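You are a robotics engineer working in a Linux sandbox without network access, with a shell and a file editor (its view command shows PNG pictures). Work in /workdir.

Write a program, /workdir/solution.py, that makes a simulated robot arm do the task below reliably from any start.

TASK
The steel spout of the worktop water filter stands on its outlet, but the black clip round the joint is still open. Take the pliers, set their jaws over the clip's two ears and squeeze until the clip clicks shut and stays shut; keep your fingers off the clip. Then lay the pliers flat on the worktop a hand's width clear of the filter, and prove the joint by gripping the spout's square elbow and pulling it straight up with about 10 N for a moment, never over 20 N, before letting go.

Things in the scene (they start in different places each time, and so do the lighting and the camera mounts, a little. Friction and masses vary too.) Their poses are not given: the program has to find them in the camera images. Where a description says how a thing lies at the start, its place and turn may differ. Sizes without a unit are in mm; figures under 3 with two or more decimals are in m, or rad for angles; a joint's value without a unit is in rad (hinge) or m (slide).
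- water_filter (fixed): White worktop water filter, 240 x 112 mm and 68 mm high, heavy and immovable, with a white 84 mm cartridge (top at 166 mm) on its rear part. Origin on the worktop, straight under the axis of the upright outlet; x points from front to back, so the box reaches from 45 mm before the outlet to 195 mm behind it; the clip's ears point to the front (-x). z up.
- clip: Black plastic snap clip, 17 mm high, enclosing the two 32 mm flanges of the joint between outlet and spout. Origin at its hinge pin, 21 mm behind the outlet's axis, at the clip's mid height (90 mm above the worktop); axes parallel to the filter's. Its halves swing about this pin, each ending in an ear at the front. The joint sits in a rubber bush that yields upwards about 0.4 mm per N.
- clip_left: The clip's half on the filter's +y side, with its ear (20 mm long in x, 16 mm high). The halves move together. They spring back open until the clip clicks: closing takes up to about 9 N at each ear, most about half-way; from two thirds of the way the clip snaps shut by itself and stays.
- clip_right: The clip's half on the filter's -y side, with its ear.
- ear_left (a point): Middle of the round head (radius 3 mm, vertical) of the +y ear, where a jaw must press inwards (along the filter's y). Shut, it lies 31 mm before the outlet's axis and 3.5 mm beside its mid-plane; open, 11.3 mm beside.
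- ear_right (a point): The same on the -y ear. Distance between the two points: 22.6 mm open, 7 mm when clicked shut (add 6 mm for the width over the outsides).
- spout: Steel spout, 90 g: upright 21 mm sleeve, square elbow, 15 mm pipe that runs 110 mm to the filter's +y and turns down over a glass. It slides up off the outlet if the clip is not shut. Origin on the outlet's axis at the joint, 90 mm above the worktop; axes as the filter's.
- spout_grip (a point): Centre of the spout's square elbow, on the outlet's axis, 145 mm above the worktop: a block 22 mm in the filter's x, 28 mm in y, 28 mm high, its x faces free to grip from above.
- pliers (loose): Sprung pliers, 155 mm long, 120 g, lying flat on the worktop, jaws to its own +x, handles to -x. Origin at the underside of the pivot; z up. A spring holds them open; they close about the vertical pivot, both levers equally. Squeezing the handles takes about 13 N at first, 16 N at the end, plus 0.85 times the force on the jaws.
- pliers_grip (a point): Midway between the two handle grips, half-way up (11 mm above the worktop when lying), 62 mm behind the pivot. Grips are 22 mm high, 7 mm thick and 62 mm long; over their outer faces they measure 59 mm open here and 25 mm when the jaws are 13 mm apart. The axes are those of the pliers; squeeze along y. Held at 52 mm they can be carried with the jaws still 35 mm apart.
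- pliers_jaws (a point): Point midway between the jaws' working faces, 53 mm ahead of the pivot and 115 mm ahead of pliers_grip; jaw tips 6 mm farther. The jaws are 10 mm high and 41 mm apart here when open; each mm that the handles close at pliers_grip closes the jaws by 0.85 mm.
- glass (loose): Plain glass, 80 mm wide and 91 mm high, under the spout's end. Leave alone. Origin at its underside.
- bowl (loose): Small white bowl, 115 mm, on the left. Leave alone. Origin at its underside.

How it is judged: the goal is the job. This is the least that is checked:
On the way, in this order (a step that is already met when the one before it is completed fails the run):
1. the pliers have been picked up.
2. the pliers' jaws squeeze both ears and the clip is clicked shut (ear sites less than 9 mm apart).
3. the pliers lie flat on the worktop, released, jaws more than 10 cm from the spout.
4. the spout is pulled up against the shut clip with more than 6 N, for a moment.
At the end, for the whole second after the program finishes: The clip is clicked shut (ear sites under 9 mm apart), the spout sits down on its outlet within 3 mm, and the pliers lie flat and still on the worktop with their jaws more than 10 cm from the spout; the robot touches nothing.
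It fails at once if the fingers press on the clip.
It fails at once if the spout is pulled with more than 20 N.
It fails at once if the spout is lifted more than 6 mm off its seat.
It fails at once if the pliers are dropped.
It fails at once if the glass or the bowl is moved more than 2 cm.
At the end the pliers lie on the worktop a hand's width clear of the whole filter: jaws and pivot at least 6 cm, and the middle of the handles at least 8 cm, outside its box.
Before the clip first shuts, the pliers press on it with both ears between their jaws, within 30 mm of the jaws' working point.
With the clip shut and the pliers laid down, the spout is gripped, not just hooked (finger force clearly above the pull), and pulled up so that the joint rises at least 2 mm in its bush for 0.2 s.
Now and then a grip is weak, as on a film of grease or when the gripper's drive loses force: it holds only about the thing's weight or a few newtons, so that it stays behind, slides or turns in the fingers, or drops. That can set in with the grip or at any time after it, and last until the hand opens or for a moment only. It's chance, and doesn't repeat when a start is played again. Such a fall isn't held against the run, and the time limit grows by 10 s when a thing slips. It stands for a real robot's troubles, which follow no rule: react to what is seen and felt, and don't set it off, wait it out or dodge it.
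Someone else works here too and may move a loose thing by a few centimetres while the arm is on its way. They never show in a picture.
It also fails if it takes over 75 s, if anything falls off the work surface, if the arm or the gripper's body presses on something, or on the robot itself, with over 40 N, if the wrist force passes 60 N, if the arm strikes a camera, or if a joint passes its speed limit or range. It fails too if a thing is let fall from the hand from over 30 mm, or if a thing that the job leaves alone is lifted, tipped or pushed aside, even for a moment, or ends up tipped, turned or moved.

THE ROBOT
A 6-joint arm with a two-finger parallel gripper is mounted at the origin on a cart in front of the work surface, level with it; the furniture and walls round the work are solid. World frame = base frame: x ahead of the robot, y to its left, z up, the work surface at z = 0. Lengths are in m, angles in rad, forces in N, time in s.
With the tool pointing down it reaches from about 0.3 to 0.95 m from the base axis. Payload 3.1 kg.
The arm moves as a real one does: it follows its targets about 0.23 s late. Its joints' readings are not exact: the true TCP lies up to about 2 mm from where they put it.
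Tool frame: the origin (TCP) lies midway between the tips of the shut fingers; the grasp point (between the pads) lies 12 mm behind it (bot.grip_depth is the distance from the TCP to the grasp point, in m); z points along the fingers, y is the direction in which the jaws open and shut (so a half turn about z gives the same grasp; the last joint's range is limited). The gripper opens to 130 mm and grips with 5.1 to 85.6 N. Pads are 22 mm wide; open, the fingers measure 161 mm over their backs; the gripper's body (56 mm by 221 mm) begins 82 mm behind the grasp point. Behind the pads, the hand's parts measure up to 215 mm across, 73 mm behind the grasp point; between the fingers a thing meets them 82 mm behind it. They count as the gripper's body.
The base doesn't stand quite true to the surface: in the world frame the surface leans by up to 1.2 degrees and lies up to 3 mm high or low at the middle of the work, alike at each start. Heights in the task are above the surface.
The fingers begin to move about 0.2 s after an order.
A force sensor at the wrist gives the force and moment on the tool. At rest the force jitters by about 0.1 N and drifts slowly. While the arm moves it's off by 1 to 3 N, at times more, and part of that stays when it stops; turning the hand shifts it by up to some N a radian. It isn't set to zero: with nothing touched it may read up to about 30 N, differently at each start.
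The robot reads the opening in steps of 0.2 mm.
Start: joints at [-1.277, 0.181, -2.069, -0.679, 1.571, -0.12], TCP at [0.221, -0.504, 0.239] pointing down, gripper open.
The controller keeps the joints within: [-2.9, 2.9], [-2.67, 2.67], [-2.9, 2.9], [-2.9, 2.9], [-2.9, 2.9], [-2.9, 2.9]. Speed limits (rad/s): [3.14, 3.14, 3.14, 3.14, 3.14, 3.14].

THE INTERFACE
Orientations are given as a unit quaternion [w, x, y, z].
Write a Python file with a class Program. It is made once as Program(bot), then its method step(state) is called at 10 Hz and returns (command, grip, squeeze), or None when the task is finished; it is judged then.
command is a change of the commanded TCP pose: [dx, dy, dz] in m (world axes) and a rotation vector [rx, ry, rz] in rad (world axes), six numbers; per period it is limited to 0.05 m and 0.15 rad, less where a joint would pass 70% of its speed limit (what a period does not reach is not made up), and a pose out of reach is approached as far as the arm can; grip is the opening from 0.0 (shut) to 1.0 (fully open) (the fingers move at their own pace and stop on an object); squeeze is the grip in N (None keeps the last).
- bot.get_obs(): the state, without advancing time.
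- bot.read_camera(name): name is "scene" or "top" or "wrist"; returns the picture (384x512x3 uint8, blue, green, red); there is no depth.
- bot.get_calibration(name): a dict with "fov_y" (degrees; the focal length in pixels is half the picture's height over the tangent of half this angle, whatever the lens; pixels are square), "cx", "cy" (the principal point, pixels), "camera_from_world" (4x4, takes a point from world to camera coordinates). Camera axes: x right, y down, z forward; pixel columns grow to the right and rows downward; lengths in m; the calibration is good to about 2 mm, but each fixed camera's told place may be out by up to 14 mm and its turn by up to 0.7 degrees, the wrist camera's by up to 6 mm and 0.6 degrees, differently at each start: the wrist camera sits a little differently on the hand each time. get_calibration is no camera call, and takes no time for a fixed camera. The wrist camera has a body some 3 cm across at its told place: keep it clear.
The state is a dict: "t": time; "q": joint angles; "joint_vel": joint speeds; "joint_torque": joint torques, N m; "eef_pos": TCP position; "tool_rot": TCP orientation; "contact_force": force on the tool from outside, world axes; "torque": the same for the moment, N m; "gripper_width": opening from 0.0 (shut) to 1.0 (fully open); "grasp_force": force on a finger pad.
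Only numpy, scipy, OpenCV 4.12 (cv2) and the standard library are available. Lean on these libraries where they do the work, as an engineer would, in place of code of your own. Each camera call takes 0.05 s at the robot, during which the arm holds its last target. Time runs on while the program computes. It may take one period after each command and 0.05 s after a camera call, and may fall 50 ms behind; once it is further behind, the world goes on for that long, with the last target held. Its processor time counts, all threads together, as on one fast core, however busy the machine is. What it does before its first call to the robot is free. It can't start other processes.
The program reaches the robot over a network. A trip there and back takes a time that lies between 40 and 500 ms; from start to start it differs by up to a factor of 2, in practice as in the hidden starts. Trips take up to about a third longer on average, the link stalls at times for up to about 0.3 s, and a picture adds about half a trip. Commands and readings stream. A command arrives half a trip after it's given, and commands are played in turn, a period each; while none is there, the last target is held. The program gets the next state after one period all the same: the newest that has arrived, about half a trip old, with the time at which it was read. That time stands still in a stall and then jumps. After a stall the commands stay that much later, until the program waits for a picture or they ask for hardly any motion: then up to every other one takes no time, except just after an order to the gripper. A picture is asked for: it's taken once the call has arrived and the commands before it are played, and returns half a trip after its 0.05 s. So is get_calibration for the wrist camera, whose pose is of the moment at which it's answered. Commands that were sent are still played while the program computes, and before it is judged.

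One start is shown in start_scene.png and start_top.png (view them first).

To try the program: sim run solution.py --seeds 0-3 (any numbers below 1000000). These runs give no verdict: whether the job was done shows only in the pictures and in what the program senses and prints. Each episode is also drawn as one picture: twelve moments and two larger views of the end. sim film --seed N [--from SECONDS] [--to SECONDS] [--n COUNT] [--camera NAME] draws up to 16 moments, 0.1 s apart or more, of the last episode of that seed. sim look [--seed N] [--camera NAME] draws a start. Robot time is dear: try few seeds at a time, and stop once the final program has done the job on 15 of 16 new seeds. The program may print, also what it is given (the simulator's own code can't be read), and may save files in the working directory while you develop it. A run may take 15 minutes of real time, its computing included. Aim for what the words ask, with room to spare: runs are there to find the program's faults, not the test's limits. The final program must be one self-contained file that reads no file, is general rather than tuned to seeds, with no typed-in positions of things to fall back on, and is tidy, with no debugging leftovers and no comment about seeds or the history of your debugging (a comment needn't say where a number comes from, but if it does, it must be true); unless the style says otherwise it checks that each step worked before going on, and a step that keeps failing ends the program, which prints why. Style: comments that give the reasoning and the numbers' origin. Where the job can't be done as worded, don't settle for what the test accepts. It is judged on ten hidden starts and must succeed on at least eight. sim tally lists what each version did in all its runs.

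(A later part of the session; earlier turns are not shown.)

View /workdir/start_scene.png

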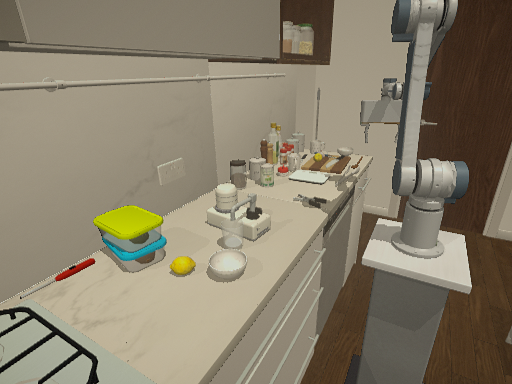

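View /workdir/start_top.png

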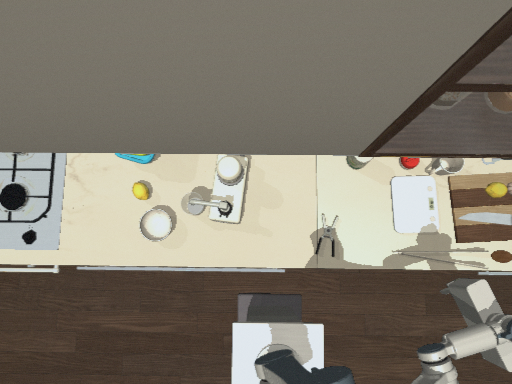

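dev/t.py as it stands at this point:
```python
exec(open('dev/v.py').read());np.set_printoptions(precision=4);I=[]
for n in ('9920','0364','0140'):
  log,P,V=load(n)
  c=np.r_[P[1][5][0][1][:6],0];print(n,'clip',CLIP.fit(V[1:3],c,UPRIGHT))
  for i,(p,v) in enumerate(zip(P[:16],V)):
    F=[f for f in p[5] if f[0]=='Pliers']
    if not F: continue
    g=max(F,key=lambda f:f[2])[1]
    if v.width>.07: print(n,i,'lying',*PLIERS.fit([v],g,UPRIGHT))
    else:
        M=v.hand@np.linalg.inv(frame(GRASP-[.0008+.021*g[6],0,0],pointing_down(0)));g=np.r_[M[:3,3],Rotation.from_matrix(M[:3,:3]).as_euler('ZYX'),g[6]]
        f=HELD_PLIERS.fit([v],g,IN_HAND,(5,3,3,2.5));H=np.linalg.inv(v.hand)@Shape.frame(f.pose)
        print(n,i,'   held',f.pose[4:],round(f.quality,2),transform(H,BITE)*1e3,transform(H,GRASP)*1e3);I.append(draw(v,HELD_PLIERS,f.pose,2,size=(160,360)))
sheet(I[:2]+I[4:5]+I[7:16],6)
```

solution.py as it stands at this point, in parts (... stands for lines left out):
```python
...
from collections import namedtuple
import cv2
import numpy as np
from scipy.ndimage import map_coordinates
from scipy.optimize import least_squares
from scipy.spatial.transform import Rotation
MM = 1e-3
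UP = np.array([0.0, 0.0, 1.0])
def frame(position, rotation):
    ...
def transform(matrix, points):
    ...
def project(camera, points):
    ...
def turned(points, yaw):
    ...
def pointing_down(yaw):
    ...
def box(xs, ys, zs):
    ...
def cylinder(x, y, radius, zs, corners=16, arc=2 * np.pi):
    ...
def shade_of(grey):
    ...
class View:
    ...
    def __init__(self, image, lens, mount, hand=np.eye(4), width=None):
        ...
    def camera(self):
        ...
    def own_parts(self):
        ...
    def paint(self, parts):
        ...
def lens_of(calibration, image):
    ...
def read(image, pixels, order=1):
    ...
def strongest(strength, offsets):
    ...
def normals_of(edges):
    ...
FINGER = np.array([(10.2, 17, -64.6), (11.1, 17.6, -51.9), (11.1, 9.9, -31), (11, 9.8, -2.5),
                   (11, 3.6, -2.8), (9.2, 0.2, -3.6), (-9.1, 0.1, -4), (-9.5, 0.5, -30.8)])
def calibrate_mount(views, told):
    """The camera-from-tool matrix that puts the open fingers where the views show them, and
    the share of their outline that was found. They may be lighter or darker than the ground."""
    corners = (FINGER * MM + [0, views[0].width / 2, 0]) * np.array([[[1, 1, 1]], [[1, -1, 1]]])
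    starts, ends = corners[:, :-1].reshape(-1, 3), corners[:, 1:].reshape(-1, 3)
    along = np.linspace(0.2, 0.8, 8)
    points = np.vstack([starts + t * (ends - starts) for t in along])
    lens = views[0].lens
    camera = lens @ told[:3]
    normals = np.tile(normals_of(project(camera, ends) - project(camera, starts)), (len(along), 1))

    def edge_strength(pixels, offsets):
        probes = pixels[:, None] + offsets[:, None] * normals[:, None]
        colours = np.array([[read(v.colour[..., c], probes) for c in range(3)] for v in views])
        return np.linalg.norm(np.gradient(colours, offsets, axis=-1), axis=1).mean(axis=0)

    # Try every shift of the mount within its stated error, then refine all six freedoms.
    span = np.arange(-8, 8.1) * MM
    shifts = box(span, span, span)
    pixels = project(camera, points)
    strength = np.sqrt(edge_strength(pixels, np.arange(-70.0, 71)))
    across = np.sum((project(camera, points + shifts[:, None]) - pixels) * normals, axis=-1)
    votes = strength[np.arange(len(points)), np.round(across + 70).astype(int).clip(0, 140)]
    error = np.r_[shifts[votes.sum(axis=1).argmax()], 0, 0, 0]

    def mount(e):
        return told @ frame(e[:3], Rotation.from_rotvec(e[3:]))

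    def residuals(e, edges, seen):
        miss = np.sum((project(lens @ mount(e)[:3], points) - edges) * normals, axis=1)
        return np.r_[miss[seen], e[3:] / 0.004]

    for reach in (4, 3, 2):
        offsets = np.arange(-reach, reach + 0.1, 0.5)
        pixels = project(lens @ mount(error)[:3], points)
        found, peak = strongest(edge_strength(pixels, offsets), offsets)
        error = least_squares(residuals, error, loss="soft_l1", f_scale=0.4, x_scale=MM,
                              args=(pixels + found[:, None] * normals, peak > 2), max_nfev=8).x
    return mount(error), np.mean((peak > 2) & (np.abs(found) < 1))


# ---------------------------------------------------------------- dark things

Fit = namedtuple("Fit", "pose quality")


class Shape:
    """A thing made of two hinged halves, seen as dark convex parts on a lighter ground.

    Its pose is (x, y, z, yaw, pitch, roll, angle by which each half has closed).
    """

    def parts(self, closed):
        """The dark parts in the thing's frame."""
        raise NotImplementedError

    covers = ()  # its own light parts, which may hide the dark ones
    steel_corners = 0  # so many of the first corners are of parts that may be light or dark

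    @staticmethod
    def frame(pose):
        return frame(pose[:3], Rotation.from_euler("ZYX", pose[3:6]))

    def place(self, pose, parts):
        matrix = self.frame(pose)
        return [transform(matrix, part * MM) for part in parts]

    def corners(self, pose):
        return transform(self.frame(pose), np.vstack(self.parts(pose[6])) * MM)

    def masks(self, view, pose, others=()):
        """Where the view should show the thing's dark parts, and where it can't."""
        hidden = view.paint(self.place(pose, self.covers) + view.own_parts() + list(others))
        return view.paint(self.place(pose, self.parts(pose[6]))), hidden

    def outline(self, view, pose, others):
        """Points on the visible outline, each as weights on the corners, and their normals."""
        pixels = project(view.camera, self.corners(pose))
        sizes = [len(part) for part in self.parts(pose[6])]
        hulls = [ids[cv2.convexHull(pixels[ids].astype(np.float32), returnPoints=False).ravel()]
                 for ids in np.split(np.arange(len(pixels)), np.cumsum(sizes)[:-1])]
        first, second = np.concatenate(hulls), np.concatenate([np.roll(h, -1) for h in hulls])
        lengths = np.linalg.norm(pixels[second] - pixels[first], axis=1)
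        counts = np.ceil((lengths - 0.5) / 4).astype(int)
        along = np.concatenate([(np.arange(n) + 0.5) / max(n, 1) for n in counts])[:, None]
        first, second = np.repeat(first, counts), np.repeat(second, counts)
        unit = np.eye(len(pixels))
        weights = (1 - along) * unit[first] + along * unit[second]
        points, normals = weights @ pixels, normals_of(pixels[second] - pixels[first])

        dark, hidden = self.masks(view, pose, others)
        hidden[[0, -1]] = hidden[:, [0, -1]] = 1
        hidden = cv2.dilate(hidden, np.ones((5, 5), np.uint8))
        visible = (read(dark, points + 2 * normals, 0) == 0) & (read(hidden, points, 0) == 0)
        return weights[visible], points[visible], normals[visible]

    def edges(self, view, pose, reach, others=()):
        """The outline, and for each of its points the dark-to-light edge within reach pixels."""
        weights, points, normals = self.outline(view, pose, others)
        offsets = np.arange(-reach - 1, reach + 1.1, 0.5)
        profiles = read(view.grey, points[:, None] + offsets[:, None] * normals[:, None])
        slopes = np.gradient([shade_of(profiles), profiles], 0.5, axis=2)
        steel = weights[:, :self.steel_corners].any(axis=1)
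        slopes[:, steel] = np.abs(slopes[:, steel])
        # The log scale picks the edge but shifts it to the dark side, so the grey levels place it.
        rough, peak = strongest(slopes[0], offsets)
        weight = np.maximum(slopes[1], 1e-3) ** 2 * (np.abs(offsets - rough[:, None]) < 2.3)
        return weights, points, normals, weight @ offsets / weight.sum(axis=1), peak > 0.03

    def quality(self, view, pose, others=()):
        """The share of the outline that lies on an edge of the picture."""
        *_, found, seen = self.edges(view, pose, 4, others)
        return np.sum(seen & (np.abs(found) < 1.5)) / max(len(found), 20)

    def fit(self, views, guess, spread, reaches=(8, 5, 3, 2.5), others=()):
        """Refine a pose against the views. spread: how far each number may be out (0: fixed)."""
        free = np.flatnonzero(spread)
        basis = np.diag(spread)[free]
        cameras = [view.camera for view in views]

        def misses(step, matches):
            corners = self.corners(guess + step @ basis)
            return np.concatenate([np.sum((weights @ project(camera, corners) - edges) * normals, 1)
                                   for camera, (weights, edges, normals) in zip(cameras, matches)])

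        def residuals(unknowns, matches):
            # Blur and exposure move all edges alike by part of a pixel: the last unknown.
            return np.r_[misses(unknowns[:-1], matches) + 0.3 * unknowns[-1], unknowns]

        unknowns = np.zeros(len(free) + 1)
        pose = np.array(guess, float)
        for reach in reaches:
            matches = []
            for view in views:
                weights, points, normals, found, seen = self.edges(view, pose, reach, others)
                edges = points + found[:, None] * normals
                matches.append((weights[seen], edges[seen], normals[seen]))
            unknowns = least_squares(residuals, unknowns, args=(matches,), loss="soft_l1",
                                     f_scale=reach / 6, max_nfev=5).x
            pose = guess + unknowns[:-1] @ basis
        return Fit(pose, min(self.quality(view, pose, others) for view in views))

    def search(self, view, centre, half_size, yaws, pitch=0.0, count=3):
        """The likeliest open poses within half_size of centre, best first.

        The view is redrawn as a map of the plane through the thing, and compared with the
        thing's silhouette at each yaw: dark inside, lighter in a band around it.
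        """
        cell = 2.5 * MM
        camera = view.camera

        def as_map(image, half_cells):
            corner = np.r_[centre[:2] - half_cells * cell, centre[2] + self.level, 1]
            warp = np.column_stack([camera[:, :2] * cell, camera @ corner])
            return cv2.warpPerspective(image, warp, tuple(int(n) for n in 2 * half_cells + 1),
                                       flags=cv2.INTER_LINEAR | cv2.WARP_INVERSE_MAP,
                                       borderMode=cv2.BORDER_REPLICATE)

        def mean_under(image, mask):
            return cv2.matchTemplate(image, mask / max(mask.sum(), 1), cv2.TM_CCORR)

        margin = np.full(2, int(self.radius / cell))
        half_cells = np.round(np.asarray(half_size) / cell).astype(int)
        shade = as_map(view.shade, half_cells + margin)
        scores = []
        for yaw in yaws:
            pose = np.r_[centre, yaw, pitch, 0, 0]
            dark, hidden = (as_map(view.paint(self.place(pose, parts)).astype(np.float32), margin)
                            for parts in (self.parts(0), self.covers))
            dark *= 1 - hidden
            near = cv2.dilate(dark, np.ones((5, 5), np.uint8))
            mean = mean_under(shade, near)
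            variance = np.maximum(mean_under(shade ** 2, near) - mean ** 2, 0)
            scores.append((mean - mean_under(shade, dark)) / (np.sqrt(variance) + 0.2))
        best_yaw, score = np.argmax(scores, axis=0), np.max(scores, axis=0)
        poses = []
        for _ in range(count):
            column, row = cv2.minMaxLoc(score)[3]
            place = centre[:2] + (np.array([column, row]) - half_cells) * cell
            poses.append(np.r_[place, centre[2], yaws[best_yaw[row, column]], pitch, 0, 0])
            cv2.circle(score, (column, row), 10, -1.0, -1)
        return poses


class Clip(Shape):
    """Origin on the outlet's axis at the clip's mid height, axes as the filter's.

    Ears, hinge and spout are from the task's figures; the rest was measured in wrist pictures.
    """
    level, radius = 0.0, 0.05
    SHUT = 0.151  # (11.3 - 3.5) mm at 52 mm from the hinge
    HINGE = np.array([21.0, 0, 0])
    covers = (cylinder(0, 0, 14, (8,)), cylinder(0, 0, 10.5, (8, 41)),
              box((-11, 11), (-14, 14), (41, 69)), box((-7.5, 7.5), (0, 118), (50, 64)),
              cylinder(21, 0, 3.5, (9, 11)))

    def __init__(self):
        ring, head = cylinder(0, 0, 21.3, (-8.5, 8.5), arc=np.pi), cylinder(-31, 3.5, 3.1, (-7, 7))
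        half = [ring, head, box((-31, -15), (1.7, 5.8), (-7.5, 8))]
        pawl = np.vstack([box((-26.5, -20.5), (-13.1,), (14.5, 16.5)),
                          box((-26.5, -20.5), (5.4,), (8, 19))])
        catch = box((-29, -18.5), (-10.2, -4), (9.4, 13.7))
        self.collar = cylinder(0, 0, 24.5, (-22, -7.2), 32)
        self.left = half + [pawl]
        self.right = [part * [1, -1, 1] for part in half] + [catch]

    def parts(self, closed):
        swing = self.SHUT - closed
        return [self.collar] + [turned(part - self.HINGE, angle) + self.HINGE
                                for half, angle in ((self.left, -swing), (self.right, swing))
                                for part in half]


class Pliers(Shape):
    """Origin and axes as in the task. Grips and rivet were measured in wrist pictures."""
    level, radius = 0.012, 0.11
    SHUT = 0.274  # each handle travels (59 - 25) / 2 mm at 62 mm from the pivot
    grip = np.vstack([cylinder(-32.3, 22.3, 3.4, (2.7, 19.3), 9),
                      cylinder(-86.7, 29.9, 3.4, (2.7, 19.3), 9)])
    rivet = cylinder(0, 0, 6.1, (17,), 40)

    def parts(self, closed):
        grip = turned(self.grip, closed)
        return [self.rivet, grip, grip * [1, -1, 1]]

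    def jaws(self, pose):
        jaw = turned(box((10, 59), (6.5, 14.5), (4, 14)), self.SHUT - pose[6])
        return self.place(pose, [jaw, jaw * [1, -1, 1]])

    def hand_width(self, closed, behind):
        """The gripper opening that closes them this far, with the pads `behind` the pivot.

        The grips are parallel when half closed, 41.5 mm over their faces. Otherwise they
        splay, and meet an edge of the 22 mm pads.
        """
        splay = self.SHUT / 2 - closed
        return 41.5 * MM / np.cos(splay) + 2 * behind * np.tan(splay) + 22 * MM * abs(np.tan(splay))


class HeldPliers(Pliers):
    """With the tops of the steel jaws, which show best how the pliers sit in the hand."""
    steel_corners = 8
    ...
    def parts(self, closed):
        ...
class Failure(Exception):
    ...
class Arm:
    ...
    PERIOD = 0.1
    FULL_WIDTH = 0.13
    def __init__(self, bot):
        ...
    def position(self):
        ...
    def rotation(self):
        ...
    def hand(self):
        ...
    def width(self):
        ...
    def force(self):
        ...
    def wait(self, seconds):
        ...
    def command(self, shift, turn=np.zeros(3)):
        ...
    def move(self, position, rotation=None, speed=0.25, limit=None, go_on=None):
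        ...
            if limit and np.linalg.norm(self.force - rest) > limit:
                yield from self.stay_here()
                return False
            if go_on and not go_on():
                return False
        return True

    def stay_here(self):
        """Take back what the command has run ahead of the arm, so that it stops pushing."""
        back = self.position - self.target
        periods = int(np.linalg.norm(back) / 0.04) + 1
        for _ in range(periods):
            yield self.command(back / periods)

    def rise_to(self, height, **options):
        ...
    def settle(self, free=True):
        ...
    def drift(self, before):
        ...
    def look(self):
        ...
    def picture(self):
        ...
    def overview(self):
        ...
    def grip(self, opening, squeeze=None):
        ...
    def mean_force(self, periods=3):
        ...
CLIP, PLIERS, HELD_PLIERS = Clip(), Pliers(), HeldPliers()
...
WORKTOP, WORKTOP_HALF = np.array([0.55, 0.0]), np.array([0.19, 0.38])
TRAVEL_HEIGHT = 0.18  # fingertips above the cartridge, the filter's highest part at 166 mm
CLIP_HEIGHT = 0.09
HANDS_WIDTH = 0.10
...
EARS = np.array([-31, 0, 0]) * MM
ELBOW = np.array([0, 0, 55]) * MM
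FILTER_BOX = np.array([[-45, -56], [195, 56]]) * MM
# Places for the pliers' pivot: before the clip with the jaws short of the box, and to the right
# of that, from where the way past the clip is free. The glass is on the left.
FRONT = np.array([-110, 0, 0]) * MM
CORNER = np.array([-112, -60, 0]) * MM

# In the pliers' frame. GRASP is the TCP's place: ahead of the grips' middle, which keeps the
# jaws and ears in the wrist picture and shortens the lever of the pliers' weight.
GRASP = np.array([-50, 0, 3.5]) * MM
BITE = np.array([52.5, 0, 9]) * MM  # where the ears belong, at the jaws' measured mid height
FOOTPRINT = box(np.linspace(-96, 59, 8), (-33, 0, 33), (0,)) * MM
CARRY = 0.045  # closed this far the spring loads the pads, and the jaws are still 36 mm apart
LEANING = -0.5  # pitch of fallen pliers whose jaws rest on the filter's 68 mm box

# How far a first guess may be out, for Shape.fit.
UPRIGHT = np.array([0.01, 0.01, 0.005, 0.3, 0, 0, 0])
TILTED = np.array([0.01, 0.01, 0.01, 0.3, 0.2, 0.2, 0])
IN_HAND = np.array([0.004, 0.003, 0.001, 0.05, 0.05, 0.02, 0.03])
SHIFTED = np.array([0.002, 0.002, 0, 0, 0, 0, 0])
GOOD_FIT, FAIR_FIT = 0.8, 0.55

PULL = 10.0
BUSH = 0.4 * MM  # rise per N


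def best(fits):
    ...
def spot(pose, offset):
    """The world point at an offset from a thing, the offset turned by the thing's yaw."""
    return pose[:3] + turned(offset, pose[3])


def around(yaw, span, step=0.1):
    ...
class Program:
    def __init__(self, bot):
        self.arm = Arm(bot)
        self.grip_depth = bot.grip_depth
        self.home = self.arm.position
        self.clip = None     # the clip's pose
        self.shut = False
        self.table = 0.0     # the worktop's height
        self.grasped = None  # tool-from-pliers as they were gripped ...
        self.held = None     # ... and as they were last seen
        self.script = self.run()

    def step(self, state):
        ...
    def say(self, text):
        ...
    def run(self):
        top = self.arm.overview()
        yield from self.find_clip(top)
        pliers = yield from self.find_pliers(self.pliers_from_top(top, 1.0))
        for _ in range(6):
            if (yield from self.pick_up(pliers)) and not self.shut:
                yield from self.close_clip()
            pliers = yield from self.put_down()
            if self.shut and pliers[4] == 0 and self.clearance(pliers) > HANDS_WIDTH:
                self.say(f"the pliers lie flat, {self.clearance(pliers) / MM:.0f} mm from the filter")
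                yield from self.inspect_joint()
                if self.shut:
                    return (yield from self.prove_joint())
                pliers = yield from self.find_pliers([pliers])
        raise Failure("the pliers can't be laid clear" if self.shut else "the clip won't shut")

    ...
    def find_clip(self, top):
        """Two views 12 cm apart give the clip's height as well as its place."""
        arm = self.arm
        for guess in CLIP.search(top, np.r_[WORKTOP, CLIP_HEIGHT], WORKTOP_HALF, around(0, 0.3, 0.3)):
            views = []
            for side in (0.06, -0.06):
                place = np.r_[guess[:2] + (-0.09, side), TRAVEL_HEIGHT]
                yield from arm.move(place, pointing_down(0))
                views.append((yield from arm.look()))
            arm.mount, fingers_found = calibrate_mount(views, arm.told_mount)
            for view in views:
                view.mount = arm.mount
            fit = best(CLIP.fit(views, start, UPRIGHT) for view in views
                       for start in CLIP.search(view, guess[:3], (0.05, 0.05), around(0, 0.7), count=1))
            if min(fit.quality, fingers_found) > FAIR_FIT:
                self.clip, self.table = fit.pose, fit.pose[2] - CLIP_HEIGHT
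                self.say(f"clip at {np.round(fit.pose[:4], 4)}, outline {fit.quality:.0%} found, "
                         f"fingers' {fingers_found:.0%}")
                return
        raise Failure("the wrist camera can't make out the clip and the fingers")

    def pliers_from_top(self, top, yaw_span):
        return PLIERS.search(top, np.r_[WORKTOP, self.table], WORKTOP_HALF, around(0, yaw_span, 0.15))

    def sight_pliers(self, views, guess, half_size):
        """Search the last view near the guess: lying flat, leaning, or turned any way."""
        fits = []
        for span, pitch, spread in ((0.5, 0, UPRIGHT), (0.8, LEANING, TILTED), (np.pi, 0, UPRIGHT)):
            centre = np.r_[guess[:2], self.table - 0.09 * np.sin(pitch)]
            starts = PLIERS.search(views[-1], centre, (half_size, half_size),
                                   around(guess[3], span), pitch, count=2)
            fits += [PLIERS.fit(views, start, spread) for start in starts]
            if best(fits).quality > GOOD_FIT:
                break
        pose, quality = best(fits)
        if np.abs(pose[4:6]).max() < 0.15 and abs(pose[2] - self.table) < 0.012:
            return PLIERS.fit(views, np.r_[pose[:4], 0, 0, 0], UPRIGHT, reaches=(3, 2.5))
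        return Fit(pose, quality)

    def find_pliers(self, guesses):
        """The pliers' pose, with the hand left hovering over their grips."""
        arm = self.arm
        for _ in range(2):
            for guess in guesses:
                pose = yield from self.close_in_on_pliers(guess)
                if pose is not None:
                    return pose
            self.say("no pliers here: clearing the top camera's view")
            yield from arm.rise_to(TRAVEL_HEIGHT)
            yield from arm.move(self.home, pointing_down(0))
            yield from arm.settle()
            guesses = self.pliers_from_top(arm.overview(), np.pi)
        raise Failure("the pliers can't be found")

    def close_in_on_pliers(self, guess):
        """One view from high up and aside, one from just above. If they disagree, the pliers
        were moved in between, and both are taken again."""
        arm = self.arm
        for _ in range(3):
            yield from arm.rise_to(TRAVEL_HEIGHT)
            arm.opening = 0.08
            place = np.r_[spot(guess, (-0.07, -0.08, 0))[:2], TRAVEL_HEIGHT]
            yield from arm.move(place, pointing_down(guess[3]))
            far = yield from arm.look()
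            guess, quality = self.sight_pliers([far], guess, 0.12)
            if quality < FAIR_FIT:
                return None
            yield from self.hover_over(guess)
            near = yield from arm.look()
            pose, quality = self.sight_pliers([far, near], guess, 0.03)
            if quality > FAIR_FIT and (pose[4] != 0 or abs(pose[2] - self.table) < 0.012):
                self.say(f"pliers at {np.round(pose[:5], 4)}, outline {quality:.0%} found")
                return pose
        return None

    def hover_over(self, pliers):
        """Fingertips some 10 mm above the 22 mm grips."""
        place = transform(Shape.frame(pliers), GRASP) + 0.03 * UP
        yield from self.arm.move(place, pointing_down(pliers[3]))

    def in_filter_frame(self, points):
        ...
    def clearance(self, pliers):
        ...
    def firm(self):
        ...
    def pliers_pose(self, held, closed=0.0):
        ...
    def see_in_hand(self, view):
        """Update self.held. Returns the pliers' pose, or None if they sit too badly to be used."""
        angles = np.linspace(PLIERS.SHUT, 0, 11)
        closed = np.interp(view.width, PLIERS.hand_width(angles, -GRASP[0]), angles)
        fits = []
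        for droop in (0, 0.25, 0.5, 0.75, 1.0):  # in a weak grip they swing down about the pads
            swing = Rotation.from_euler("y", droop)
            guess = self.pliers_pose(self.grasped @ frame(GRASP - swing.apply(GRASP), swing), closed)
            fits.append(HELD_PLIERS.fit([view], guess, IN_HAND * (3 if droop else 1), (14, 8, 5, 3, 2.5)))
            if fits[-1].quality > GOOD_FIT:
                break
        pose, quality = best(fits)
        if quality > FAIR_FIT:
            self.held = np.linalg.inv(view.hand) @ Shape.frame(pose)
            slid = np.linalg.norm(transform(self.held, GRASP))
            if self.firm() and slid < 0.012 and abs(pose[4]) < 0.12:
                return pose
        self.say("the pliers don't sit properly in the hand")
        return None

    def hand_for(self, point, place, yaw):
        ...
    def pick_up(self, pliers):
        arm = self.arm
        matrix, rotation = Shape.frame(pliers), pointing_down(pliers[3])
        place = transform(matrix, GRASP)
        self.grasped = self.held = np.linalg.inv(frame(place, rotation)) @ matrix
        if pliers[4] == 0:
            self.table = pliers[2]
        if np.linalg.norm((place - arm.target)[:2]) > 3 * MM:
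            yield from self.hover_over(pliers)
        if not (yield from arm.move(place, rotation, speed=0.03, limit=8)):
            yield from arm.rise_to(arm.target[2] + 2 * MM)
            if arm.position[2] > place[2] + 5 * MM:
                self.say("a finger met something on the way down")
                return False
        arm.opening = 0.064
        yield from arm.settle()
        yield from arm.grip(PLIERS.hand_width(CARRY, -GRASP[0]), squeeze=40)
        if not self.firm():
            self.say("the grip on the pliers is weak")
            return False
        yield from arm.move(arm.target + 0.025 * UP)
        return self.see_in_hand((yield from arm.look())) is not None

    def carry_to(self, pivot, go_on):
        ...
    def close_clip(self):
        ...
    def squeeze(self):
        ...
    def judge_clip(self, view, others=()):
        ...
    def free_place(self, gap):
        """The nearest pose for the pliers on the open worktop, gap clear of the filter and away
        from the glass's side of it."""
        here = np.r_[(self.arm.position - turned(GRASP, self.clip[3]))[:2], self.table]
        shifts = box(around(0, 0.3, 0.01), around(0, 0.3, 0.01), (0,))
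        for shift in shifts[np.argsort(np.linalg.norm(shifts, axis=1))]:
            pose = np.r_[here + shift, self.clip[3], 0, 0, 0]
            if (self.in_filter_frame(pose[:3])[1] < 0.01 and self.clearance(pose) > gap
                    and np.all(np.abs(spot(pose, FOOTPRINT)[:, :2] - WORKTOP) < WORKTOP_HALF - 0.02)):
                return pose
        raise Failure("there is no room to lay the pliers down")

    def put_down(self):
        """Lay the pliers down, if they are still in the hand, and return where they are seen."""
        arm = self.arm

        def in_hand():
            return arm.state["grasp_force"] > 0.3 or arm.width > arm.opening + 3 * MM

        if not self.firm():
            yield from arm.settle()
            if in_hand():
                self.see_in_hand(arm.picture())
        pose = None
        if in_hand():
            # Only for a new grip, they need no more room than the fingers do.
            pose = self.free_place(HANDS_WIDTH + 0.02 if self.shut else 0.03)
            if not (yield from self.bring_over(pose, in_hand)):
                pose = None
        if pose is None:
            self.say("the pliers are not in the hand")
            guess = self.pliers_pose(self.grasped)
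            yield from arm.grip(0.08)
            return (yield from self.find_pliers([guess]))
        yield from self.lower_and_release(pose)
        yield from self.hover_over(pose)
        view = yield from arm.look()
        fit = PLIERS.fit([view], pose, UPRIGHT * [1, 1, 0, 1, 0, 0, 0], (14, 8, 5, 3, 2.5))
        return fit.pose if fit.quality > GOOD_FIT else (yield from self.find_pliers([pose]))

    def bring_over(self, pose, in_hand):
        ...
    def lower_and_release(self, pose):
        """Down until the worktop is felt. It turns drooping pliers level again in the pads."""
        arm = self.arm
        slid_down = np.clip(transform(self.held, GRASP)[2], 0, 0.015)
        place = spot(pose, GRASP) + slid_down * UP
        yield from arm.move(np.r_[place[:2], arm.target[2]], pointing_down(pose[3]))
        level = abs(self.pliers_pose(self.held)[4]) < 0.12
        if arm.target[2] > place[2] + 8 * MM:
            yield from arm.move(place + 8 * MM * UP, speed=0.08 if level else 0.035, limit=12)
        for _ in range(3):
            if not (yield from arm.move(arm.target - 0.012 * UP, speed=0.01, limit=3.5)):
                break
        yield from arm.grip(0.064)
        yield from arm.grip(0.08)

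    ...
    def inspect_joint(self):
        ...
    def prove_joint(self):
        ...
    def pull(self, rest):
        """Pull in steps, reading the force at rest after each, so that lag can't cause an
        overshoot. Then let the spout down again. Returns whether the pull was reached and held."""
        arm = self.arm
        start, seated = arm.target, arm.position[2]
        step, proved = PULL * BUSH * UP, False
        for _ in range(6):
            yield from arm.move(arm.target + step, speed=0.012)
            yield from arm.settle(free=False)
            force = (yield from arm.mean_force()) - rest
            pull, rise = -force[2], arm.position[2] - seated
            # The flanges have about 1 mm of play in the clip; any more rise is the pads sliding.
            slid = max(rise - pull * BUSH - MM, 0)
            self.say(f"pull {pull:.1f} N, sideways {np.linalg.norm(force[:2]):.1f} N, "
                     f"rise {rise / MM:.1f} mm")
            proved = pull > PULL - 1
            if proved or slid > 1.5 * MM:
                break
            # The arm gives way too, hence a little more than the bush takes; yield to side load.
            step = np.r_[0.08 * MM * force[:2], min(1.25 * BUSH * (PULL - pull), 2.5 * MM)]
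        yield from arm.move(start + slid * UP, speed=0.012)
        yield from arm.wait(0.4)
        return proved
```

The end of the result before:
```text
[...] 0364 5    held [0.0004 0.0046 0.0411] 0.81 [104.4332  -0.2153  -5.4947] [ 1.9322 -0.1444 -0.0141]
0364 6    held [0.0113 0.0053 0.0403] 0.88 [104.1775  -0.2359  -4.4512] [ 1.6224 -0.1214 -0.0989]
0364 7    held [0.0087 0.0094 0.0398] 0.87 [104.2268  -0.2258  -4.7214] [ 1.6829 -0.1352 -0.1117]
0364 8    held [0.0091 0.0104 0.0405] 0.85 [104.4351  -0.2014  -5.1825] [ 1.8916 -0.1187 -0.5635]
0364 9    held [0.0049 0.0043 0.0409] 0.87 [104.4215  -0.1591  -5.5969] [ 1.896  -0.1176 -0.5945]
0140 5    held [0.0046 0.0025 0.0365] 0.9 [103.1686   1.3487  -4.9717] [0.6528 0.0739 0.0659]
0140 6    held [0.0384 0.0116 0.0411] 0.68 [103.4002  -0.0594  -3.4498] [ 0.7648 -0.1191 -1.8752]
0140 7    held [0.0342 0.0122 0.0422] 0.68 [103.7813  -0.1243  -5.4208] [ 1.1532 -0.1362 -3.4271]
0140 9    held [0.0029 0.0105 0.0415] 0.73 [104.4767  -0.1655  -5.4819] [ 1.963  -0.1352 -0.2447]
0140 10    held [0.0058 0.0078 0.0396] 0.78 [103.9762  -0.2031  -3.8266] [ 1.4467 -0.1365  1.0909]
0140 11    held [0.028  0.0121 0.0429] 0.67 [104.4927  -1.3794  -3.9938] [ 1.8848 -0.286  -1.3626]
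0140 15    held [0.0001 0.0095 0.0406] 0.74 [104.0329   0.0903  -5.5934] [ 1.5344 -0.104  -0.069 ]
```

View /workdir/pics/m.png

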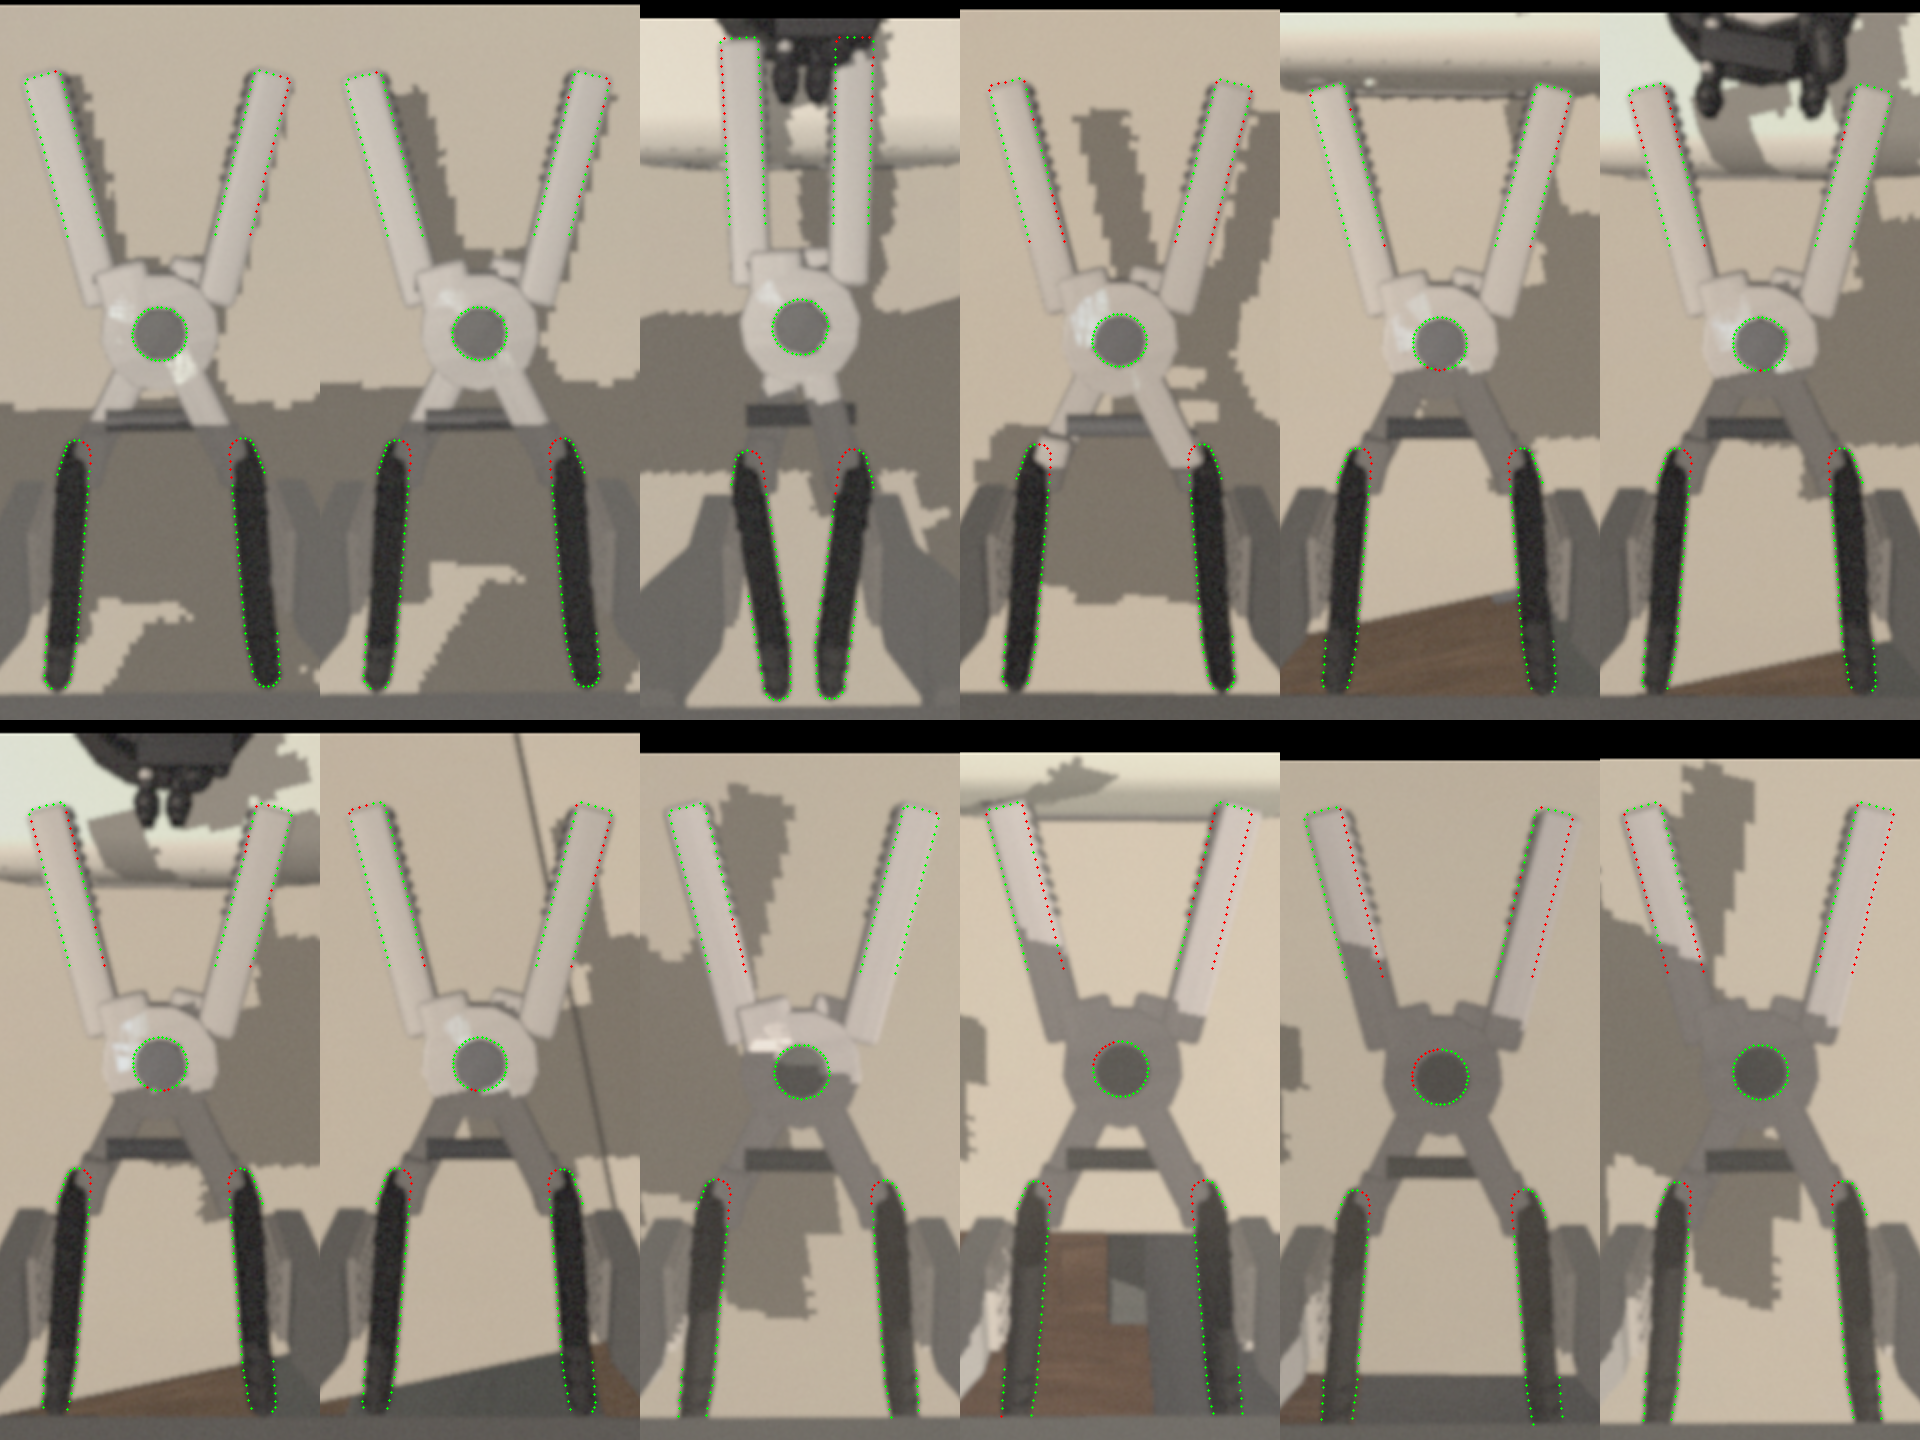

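```bash
cd /workdir; cat > dev/ed.py <<'E'
s=open('solution.py').read()
def rep(a,b):
    global s
    assert s.count(a)==1,(s.count(a),a)
    s=s.replace(a,b)
def span(a,b,new):
    global s
    i=s.index(a);j=s.index(b,i);s=s[:i]+new+s[j:]
def save(): open('solution.py','w').write(s)
E
python3 - <<'E'
exec(open('dev/ed.py').read())
rep("""        steel = weights[:, :self.steel_corners].any(axis=1)
        slopes[:, steel] = np.abs(slopes[:, steel])
""","""        slopes[:, weights[:, :self.light_corners].any(axis=1)] *= -1
""")
rep("    steel_corners = 0  # so many of the first corners are of parts that may be light or dark","    light_corners = 0  # so many of the first corners belong to light faces with a dark rim")
rep("steel_corners = 8","light_corners = 8")
span("    def quality(","    def fit(",'''    def quality(self, view, pose, others=()):
        """The share of the dark parts' outline that lies on an edge of the picture."""
        weights, _, _, found, seen = self.edges(view, pose, 3, others)
        dark = ~weights[:, :self.light_corners].any(axis=1)
        return np.sum(dark & seen & (np.abs(found) < 1.5)) / max(dark.sum(), 20)

''')
rep("IN_HAND = np.array([0.004, 0.003, 0.001, 0.05, 0.05, 0.02, 0.03])","IN_HAND = np.array([0.004, 0.003, 0.0007, 0.05, 0.03, 0.005, 0.03])")
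rep("GOOD_FIT, FAIR_FIT = 0.8, 0.55","NEAR, WIDE = (5, 3, 3, 2.5), (14, 8, 5, 3, 2.5)  # edge search per round of fitting, pixels\nGOOD_FIT, FAIR_FIT = 0.78, 0.55  # a right pose matches about 90% of the outline, a wrong one 30%")
span("        fits = []\n        for droop","        pose, quality = best(fits)\n        if quality > FAIR_FIT:\n            self.held",'''        # The grips roll forward on the pads as they close.
        pinch = GRASP - (PLIERS.ROLL * closed, 0, 0)
        fits = []
        # In a weak grip they swing down about the pads.
        for droop in (0, 0.05, 0.2, 0.4, 0.6, 0.8, 1.0):
            swing = Rotation.from_euler("y", droop)
            guess = self.pliers_pose(self.grasped @ frame(GRASP - swing.apply(pinch), swing), closed)
            fits.append(HELD_PLIERS.fit([view], guess, *((3 * IN_HAND, WIDE) if droop else (IN_HAND, NEAR))))
            if fits[-1].quality > GOOD_FIT:
                break
''')
rep("    grip = np.vstack([cylinder(-32.3","    ROLL = 20.75 * MM  # from the pivot to the plane of a grip's outer face\n    grip = np.vstack([cylinder(-32.3")
rep("return 41.5 * MM / np.cos(splay) + 2 * behind * np.tan(splay) + 22 * MM * abs(np.tan(splay))","return 2 * (self.ROLL / np.cos(splay) + (behind + 11 * MM * np.sign(splay)) * np.tan(splay))")
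rep("""            if min(fit.quality, fingers_found) > FAIR_FIT:""","""            # The joints' errors set the two views up to 1 mm apart, so each is judged by itself.
            quality = min(CLIP.fit([view], fit.pose, SHIFTED, NEAR).quality for view in views)
            if min(quality, fingers_found) > FAIR_FIT:""")
rep('4)}, outline {fit.quality:.0%} found, "','4)}, outline {quality:.0%} found, "')
span("    def sight_pliers(","    def find_pliers(",'''    def sight_pliers(self, view, guess, half_size):
        """Search the view near the guess for pliers lying flat, leaning, or turned any way."""
        fits = []
        for span, pitch, spread in ((0.5, 0, UPRIGHT), (0.8, LEANING, TILTED), (np.pi, 0, UPRIGHT)):
            centre = np.r_[guess[:2], self.table_height(guess) - 0.09 * np.sin(pitch)]
            starts = PLIERS.search(view, centre, (half_size, half_size),
                                   around(guess[3], span), pitch, count=2)
            fits += [PLIERS.fit([view], start, spread) for start in starts]
            if best(fits).quality > GOOD_FIT and self.lie_flat(best(fits).pose):
                break
        pose = best(fits).pose
        if self.lie_flat(pose):
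            return PLIERS.fit([view], np.r_[pose[:4], 0, 0, 0], UPRIGHT, NEAR)
        return best(fits)

    def lie_flat(self, pliers):
        return np.abs(pliers[4:6]).max() < 0.15 and abs(pliers[2] - self.table_height(pliers)) < 0.015

    def table_height(self, place):
        """The worktop leans: follow it from the filter to where the pliers were first found."""
        first, last = self.table[0], self.table[-1]
        way = (last - first)[:2]
        return first[2] + (last[2] - first[2]) * (place[:2] - first[:2]) @ way / max(way @ way, 0.02)

''')
span("    def close_in_on_pliers(","    def hover_over(",'''    def close_in_on_pliers(self, guess):
        """Look from high up, then from just above the grips, where their size gives their
        height to within about a millimetre. If they are gone by then, look from high up again."""
        arm = self.arm
        for _ in range(3):
            yield from arm.rise_to(TRAVEL_HEIGHT)
            arm.opening = 0.08
            place = np.r_[spot(guess, (-0.06, 0, 0))[:2], TRAVEL_HEIGHT]
            yield from arm.move(place, pointing_down(guess[3]))
            guess, quality = self.sight_pliers((yield from arm.look()), guess, 0.12)
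            if quality < FAIR_FIT:
                return None
            yield from self.hover_over(guess)
            pose, quality = self.sight_pliers((yield from arm.look()), guess, 0.04)
            if quality > FAIR_FIT and pose[2] > self.table_height(pose) - 0.015:
                self.say(f"pliers at {np.round(pose[:5], 4)}, outline {quality:.0%} found")
                return pose
        return None

''')
rep("        self.table = 0.0     # the worktop's height","        self.table = []      # measured points of the worktop")
rep("self.clip, self.table = fit.pose, fit.pose[2] - CLIP_HEIGHT","self.clip, self.table = fit.pose, [fit.pose[:3] - CLIP_HEIGHT * UP]")
rep("np.r_[WORKTOP, self.table]","np.r_[WORKTOP, 0]")
rep("        if pliers[4] == 0:\n            self.table = pliers[2]\n","")
rep("        for _ in range(6):\n            if (yield from self.pick_up","        self.table.append(pliers[:3])\n        for _ in range(6):\n            if (yield from self.pick_up")
rep("self.shut and pliers[4] == 0 and","self.shut and self.lie_flat(pliers) and")
rep("here = np.r_[(self.arm.position - turned(GRASP, self.clip[3]))[:2], self.table]","here = self.arm.position - turned(GRASP, self.clip[3])")
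rep("                return pose\n        raise Failure(\"there is no room","                pose[2] = self.table_height(pose)\n                return pose\n        raise Failure(\"there is no room")
rep("""fit = PLIERS.fit([view], pose, UPRIGHT * [1, 1, 0, 1, 0, 0, 0], (14, 8, 5, 3, 2.5))""","fit = self.sight_pliers(view, pose, 0.04)")
rep("GRASP = np.array([-50, 0, 3.5]) * MM","GRASP = np.array([-50, 0, 4]) * MM")
span("        if not (yield from arm.move(place, rotation, speed=0.03, limit=8)):","        arm.opening = 0.064\n        yield from arm.settle()",'''        if not ((yield from arm.move(place + 3 * MM * UP, rotation, speed=0.035, limit=6))
                and (yield from arm.creep(-3 * MM * UP))):
            yield from arm.rise_to(arm.target[2] + 2 * MM)
            if arm.position[2] > place[2] + 5 * MM:
                self.say("a finger met something on the way down")
                return False
''')
span("        if arm.target[2] > place[2] + 8 * MM:","        yield from arm.grip(0.064)",'''        if arm.target[2] > place[2] + 4 * MM:
            yield from arm.move(place + 4 * MM * UP, speed=0.08 if level else 0.035, limit=12)
        yield from arm.creep(-0.02 * UP)
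''')
rep("        yield from arm.grip(0.064)\n        yield from arm.grip(0.08)","        arm.opening = 0.062  # first let the spring open them gently\n        yield from arm.wait(0.3)\n        yield from arm.grip(0.08)")
rep("    def stay_here(",'''    def creep(self, shift):
        """Feel the way at 5 mm/s; return False on a touch. Against the worktop the arm is as
        stiff as 10 N/mm, and it runs on for some 0.4 s."""
        periods = round(np.linalg.norm(shift) / (0.5 * MM))
        rest = self.force
        for _ in range(periods):
            yield self.command(shift / periods)
            if np.linalg.norm(self.force - rest) > 2.5:
                yield from self.stay_here()
                return False
        return True

    def stay_here(''')
rep("proved = pull > PULL - 1","proved = pull > PULL - 0.7")
rep("np.r_[0.08 * MM * force[:2], min(1.25 * BUSH * (PULL - pull), 2.5 * MM)]","np.r_[0.16 * MM * force[:2], min(1.45 * BUSH * (PULL - pull), 3 * MM)]")
save()
E
python3 dev/t.py | grep held; sed -i 's/r is None or (st\[.t.\]>74 and not hasattr(s,._d.))/r is None or (st["t"]>73 and not hasattr(s,"_d"))/; s/print(.saved.,n,/print("saved",n,np.linalg.inv(s.arm.mount)[:3,3]*1e3,np.linalg.inv(s.arm.told_mount)[:3,3]*1e3,/' dev/tail.py; dev/go 1,20,4
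```

```text
9920 5    held [0.0128 0.0047 0.0389] 0.91 [103.7464  -0.363   -3.0071] [ 1.1912 -0.0897  0.6814]
9920 6    held [0.018  0.0036 0.0386] 0.9 [103.6578  -0.2573  -2.3137] [ 1.0854 -0.0718  0.8695]
9920 7    held [0.0152 0.0029 0.0377] 0.92 [103.6341  -0.2719  -2.5545] [ 1.07   -0.0554  0.882 ]
9920 8    held [0.0218 0.0029 0.0383] 0.91 [103.6081  -0.2994  -1.7898] [ 1.0237 -0.066   0.9746]
9920 9    held [0.0047 0.007  0.2598] 0.9 [108.6528  -0.4058  -4.7505] [ 6.1289 -0.0154 -0.2837]
9920 10    held [0.0179 0.0072 0.0941] 0.91 [105.0954  -0.3002  -2.4145] [ 2.5239 -0.0554  0.7914]
9920 11    held [0.0161 0.0046 0.0946] 0.91 [105.1499  -0.3206  -2.5557] [ 2.5826 -0.0874  0.7831]
0364 5    held [0.0164 0.0029 0.0389] 0.9 [103.7718  -0.3334  -2.5328] [ 1.2045 -0.1632  0.8079]
0364 6    held [0.0118 0.0023 0.0407] 0.89 [104.1961  -0.2785  -4.3854] [ 1.6446 -0.1119 -0.5894]
0364 7    held [0.0118 0.0026 0.039 ] 0.89 [103.9781  -0.2125  -3.8178] [ 1.4264 -0.0939 -0.0263]
0364 8    held [0.0159 0.0088 0.0386] 0.9 [103.9768  -0.2552  -3.4925] [ 1.4121 -0.1084 -0.0721]
0364 9    held [0.0214 0.004  0.0386] 0.89 [103.7532  -0.3122  -2.4945] [ 1.1699 -0.1354  0.3149]
0140 5    held [0.0049 0.0005 0.0365] 0.9 [103.1641   1.3768  -4.7979] [ 0.6491  0.083  -0.2976]
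0140 6    held [0.008  0.0002 0.0395] 0.91 [103.3639   1.1976  -5.2432] [ 0.8341  0.0615 -1.0491]
0140 7    held [0.0166 0.0006 0.0379] 0.91 [103.1527   1.1924  -4.1991] [ 0.5903  0.0391 -0.9038]
0140 9    held [0.0146 0.0042 0.0389] 0.9 [103.8754  -0.1373  -2.5312] [ 1.3147 -0.1219  1.0106]
0140 10    held [0.0076 0.0018 0.0403] 0.91 [104.0402  -0.1312  -3.5922] [ 1.5054 -0.1069  0.6347]
0140 11    held [0.0153 0.0023 0.0388] 0.91 [103.8687  -0.1467  -2.5599] [ 1.3042 -0.1213  0.8731]
0140 15    held [0.0154 0.0035 0.0382] 0.91 [103.4255   0.1537  -2.367 ] [ 0.8623 -0.0844  1.0949]
seed 1: ran (47.61 s, 0.62 s of it while the program computed)
  peaks (forces smoothed over 0.04 s; joint_speed as a share of its limit): {'wrist_N': 14.81, 'joint_speed': 0.51}
  printed:
      6.6 s  clip at [0.4851 0.1453 0.0916 0.2466], outline 95% found, fingers' 96%
     11.6 s  pliers at [ 0.6079 -0.2748 -0.0034  0.4357  0.    ], outline 96% found
     21.7 s  jaws over the ears, off by [-1.2  0.6 -0.8] mm
     25.2 s  the clip looks shut, outline 81% found
     34.0 s  the pliers lie flat, 127 mm from the filter
     37.8 s  the clip looks shut, outline 91% found
     41.9 s  pull 6.7 N, sideways 3.9 N, rise 3.9 mm
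     43.2 s  pull 11.1 N, sideways 2.7 N, rise 5.5 mm
     46.2 s  done
    saved 7421 [  83.9196    6.7149 -177.7284] [  82.703     3.7024 -178.4997] q3min -2.82
seed 20: ran (47.82 s, 0.57 s of it while the program computed)
  peaks (forces smoothed over 0.04 s; joint_speed as a share of its limit): {'wrist_N': 14.17, 'joint_speed': 0.5}; upsets: ['pliers was moved 26 mm at 7.6 s']
  printed:
      6.4 s  clip at [0.5338 0.1661 0.0927 0.0048], outline 97% found, fingers' 96%
     11.2 s  pliers at [ 0.5828 -0.2185 -0.0017 -0.1499  0.    ], outline 97% found
     20.6 s  jaws over the ears, off by [ 0.   0.1 -0.4] mm
     24.0 s  the clip looks shut, outline 93% found
     32.7 s  the pliers lie flat, 131 mm from the filter
     36.5 s  the clip looks shut, outline 100% found
     40.7 s  pull 5.3 N, sideways 6.6 N, rise 3.1 mm
     42.1 s  pull 9.3 N, sideways 6.6 N, rise 4.7 mm
     43.4 s  pull 11.3 N, sideways 5.8 N, rise 5.6 mm
     46.5 s  done
    saved 0140 [  80.5787    1.4764 -177.0661] [  82.6998    3.697  -178.4749] q3min -2.69
seed 4: ran (46.91 s, 0.55 s of it while the program computed)
  peaks (forces smoothed over 0.04 s; joint_speed as a share of its limit): {'wrist_N': 15.36, 'joint_speed': 0.5}
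  printed:
      6.3 s  clip at [ 0.5769  0.0734  0.0912 -0.0243], outline 97% found, fingers' 98%
     10.7 s  pliers at [ 0.4719 -0.1227 -0.0003  0.5129  0.    ], outline 97% found
     19.6 s  jaws over the ears, off by [-0.9  0.1 -2.4] mm
     23.0 s  the clip looks shut, outline 86% found
     31.6 s  the pliers lie flat, 122 mm from the filter
     35.4 s  the clip looks shut, outline 100% found
     39.6 s  pull 5.0 N, sideways 7.1 N, rise 2.7 mm
     41.0 s  pull 8.7 N, sideways 7.2 N, rise 4.3 mm
     42.3 s  pull 12.1 N, sideways 5.4 N, rise 5.9 mm
     45.5 s  done
    saved 5246 [  80.3987    2.4988 -183.7956] [  82.694     3.7092 -178.4732] q3min -2.62
seed 1 drawn, picture: /workdir/pics/film_11_1.png
seed 4 drawn, picture: /workdir/pics/film_11_4.png
seed 20 drawn, picture: /workdir/pics/film_11_20.png
3 run
```

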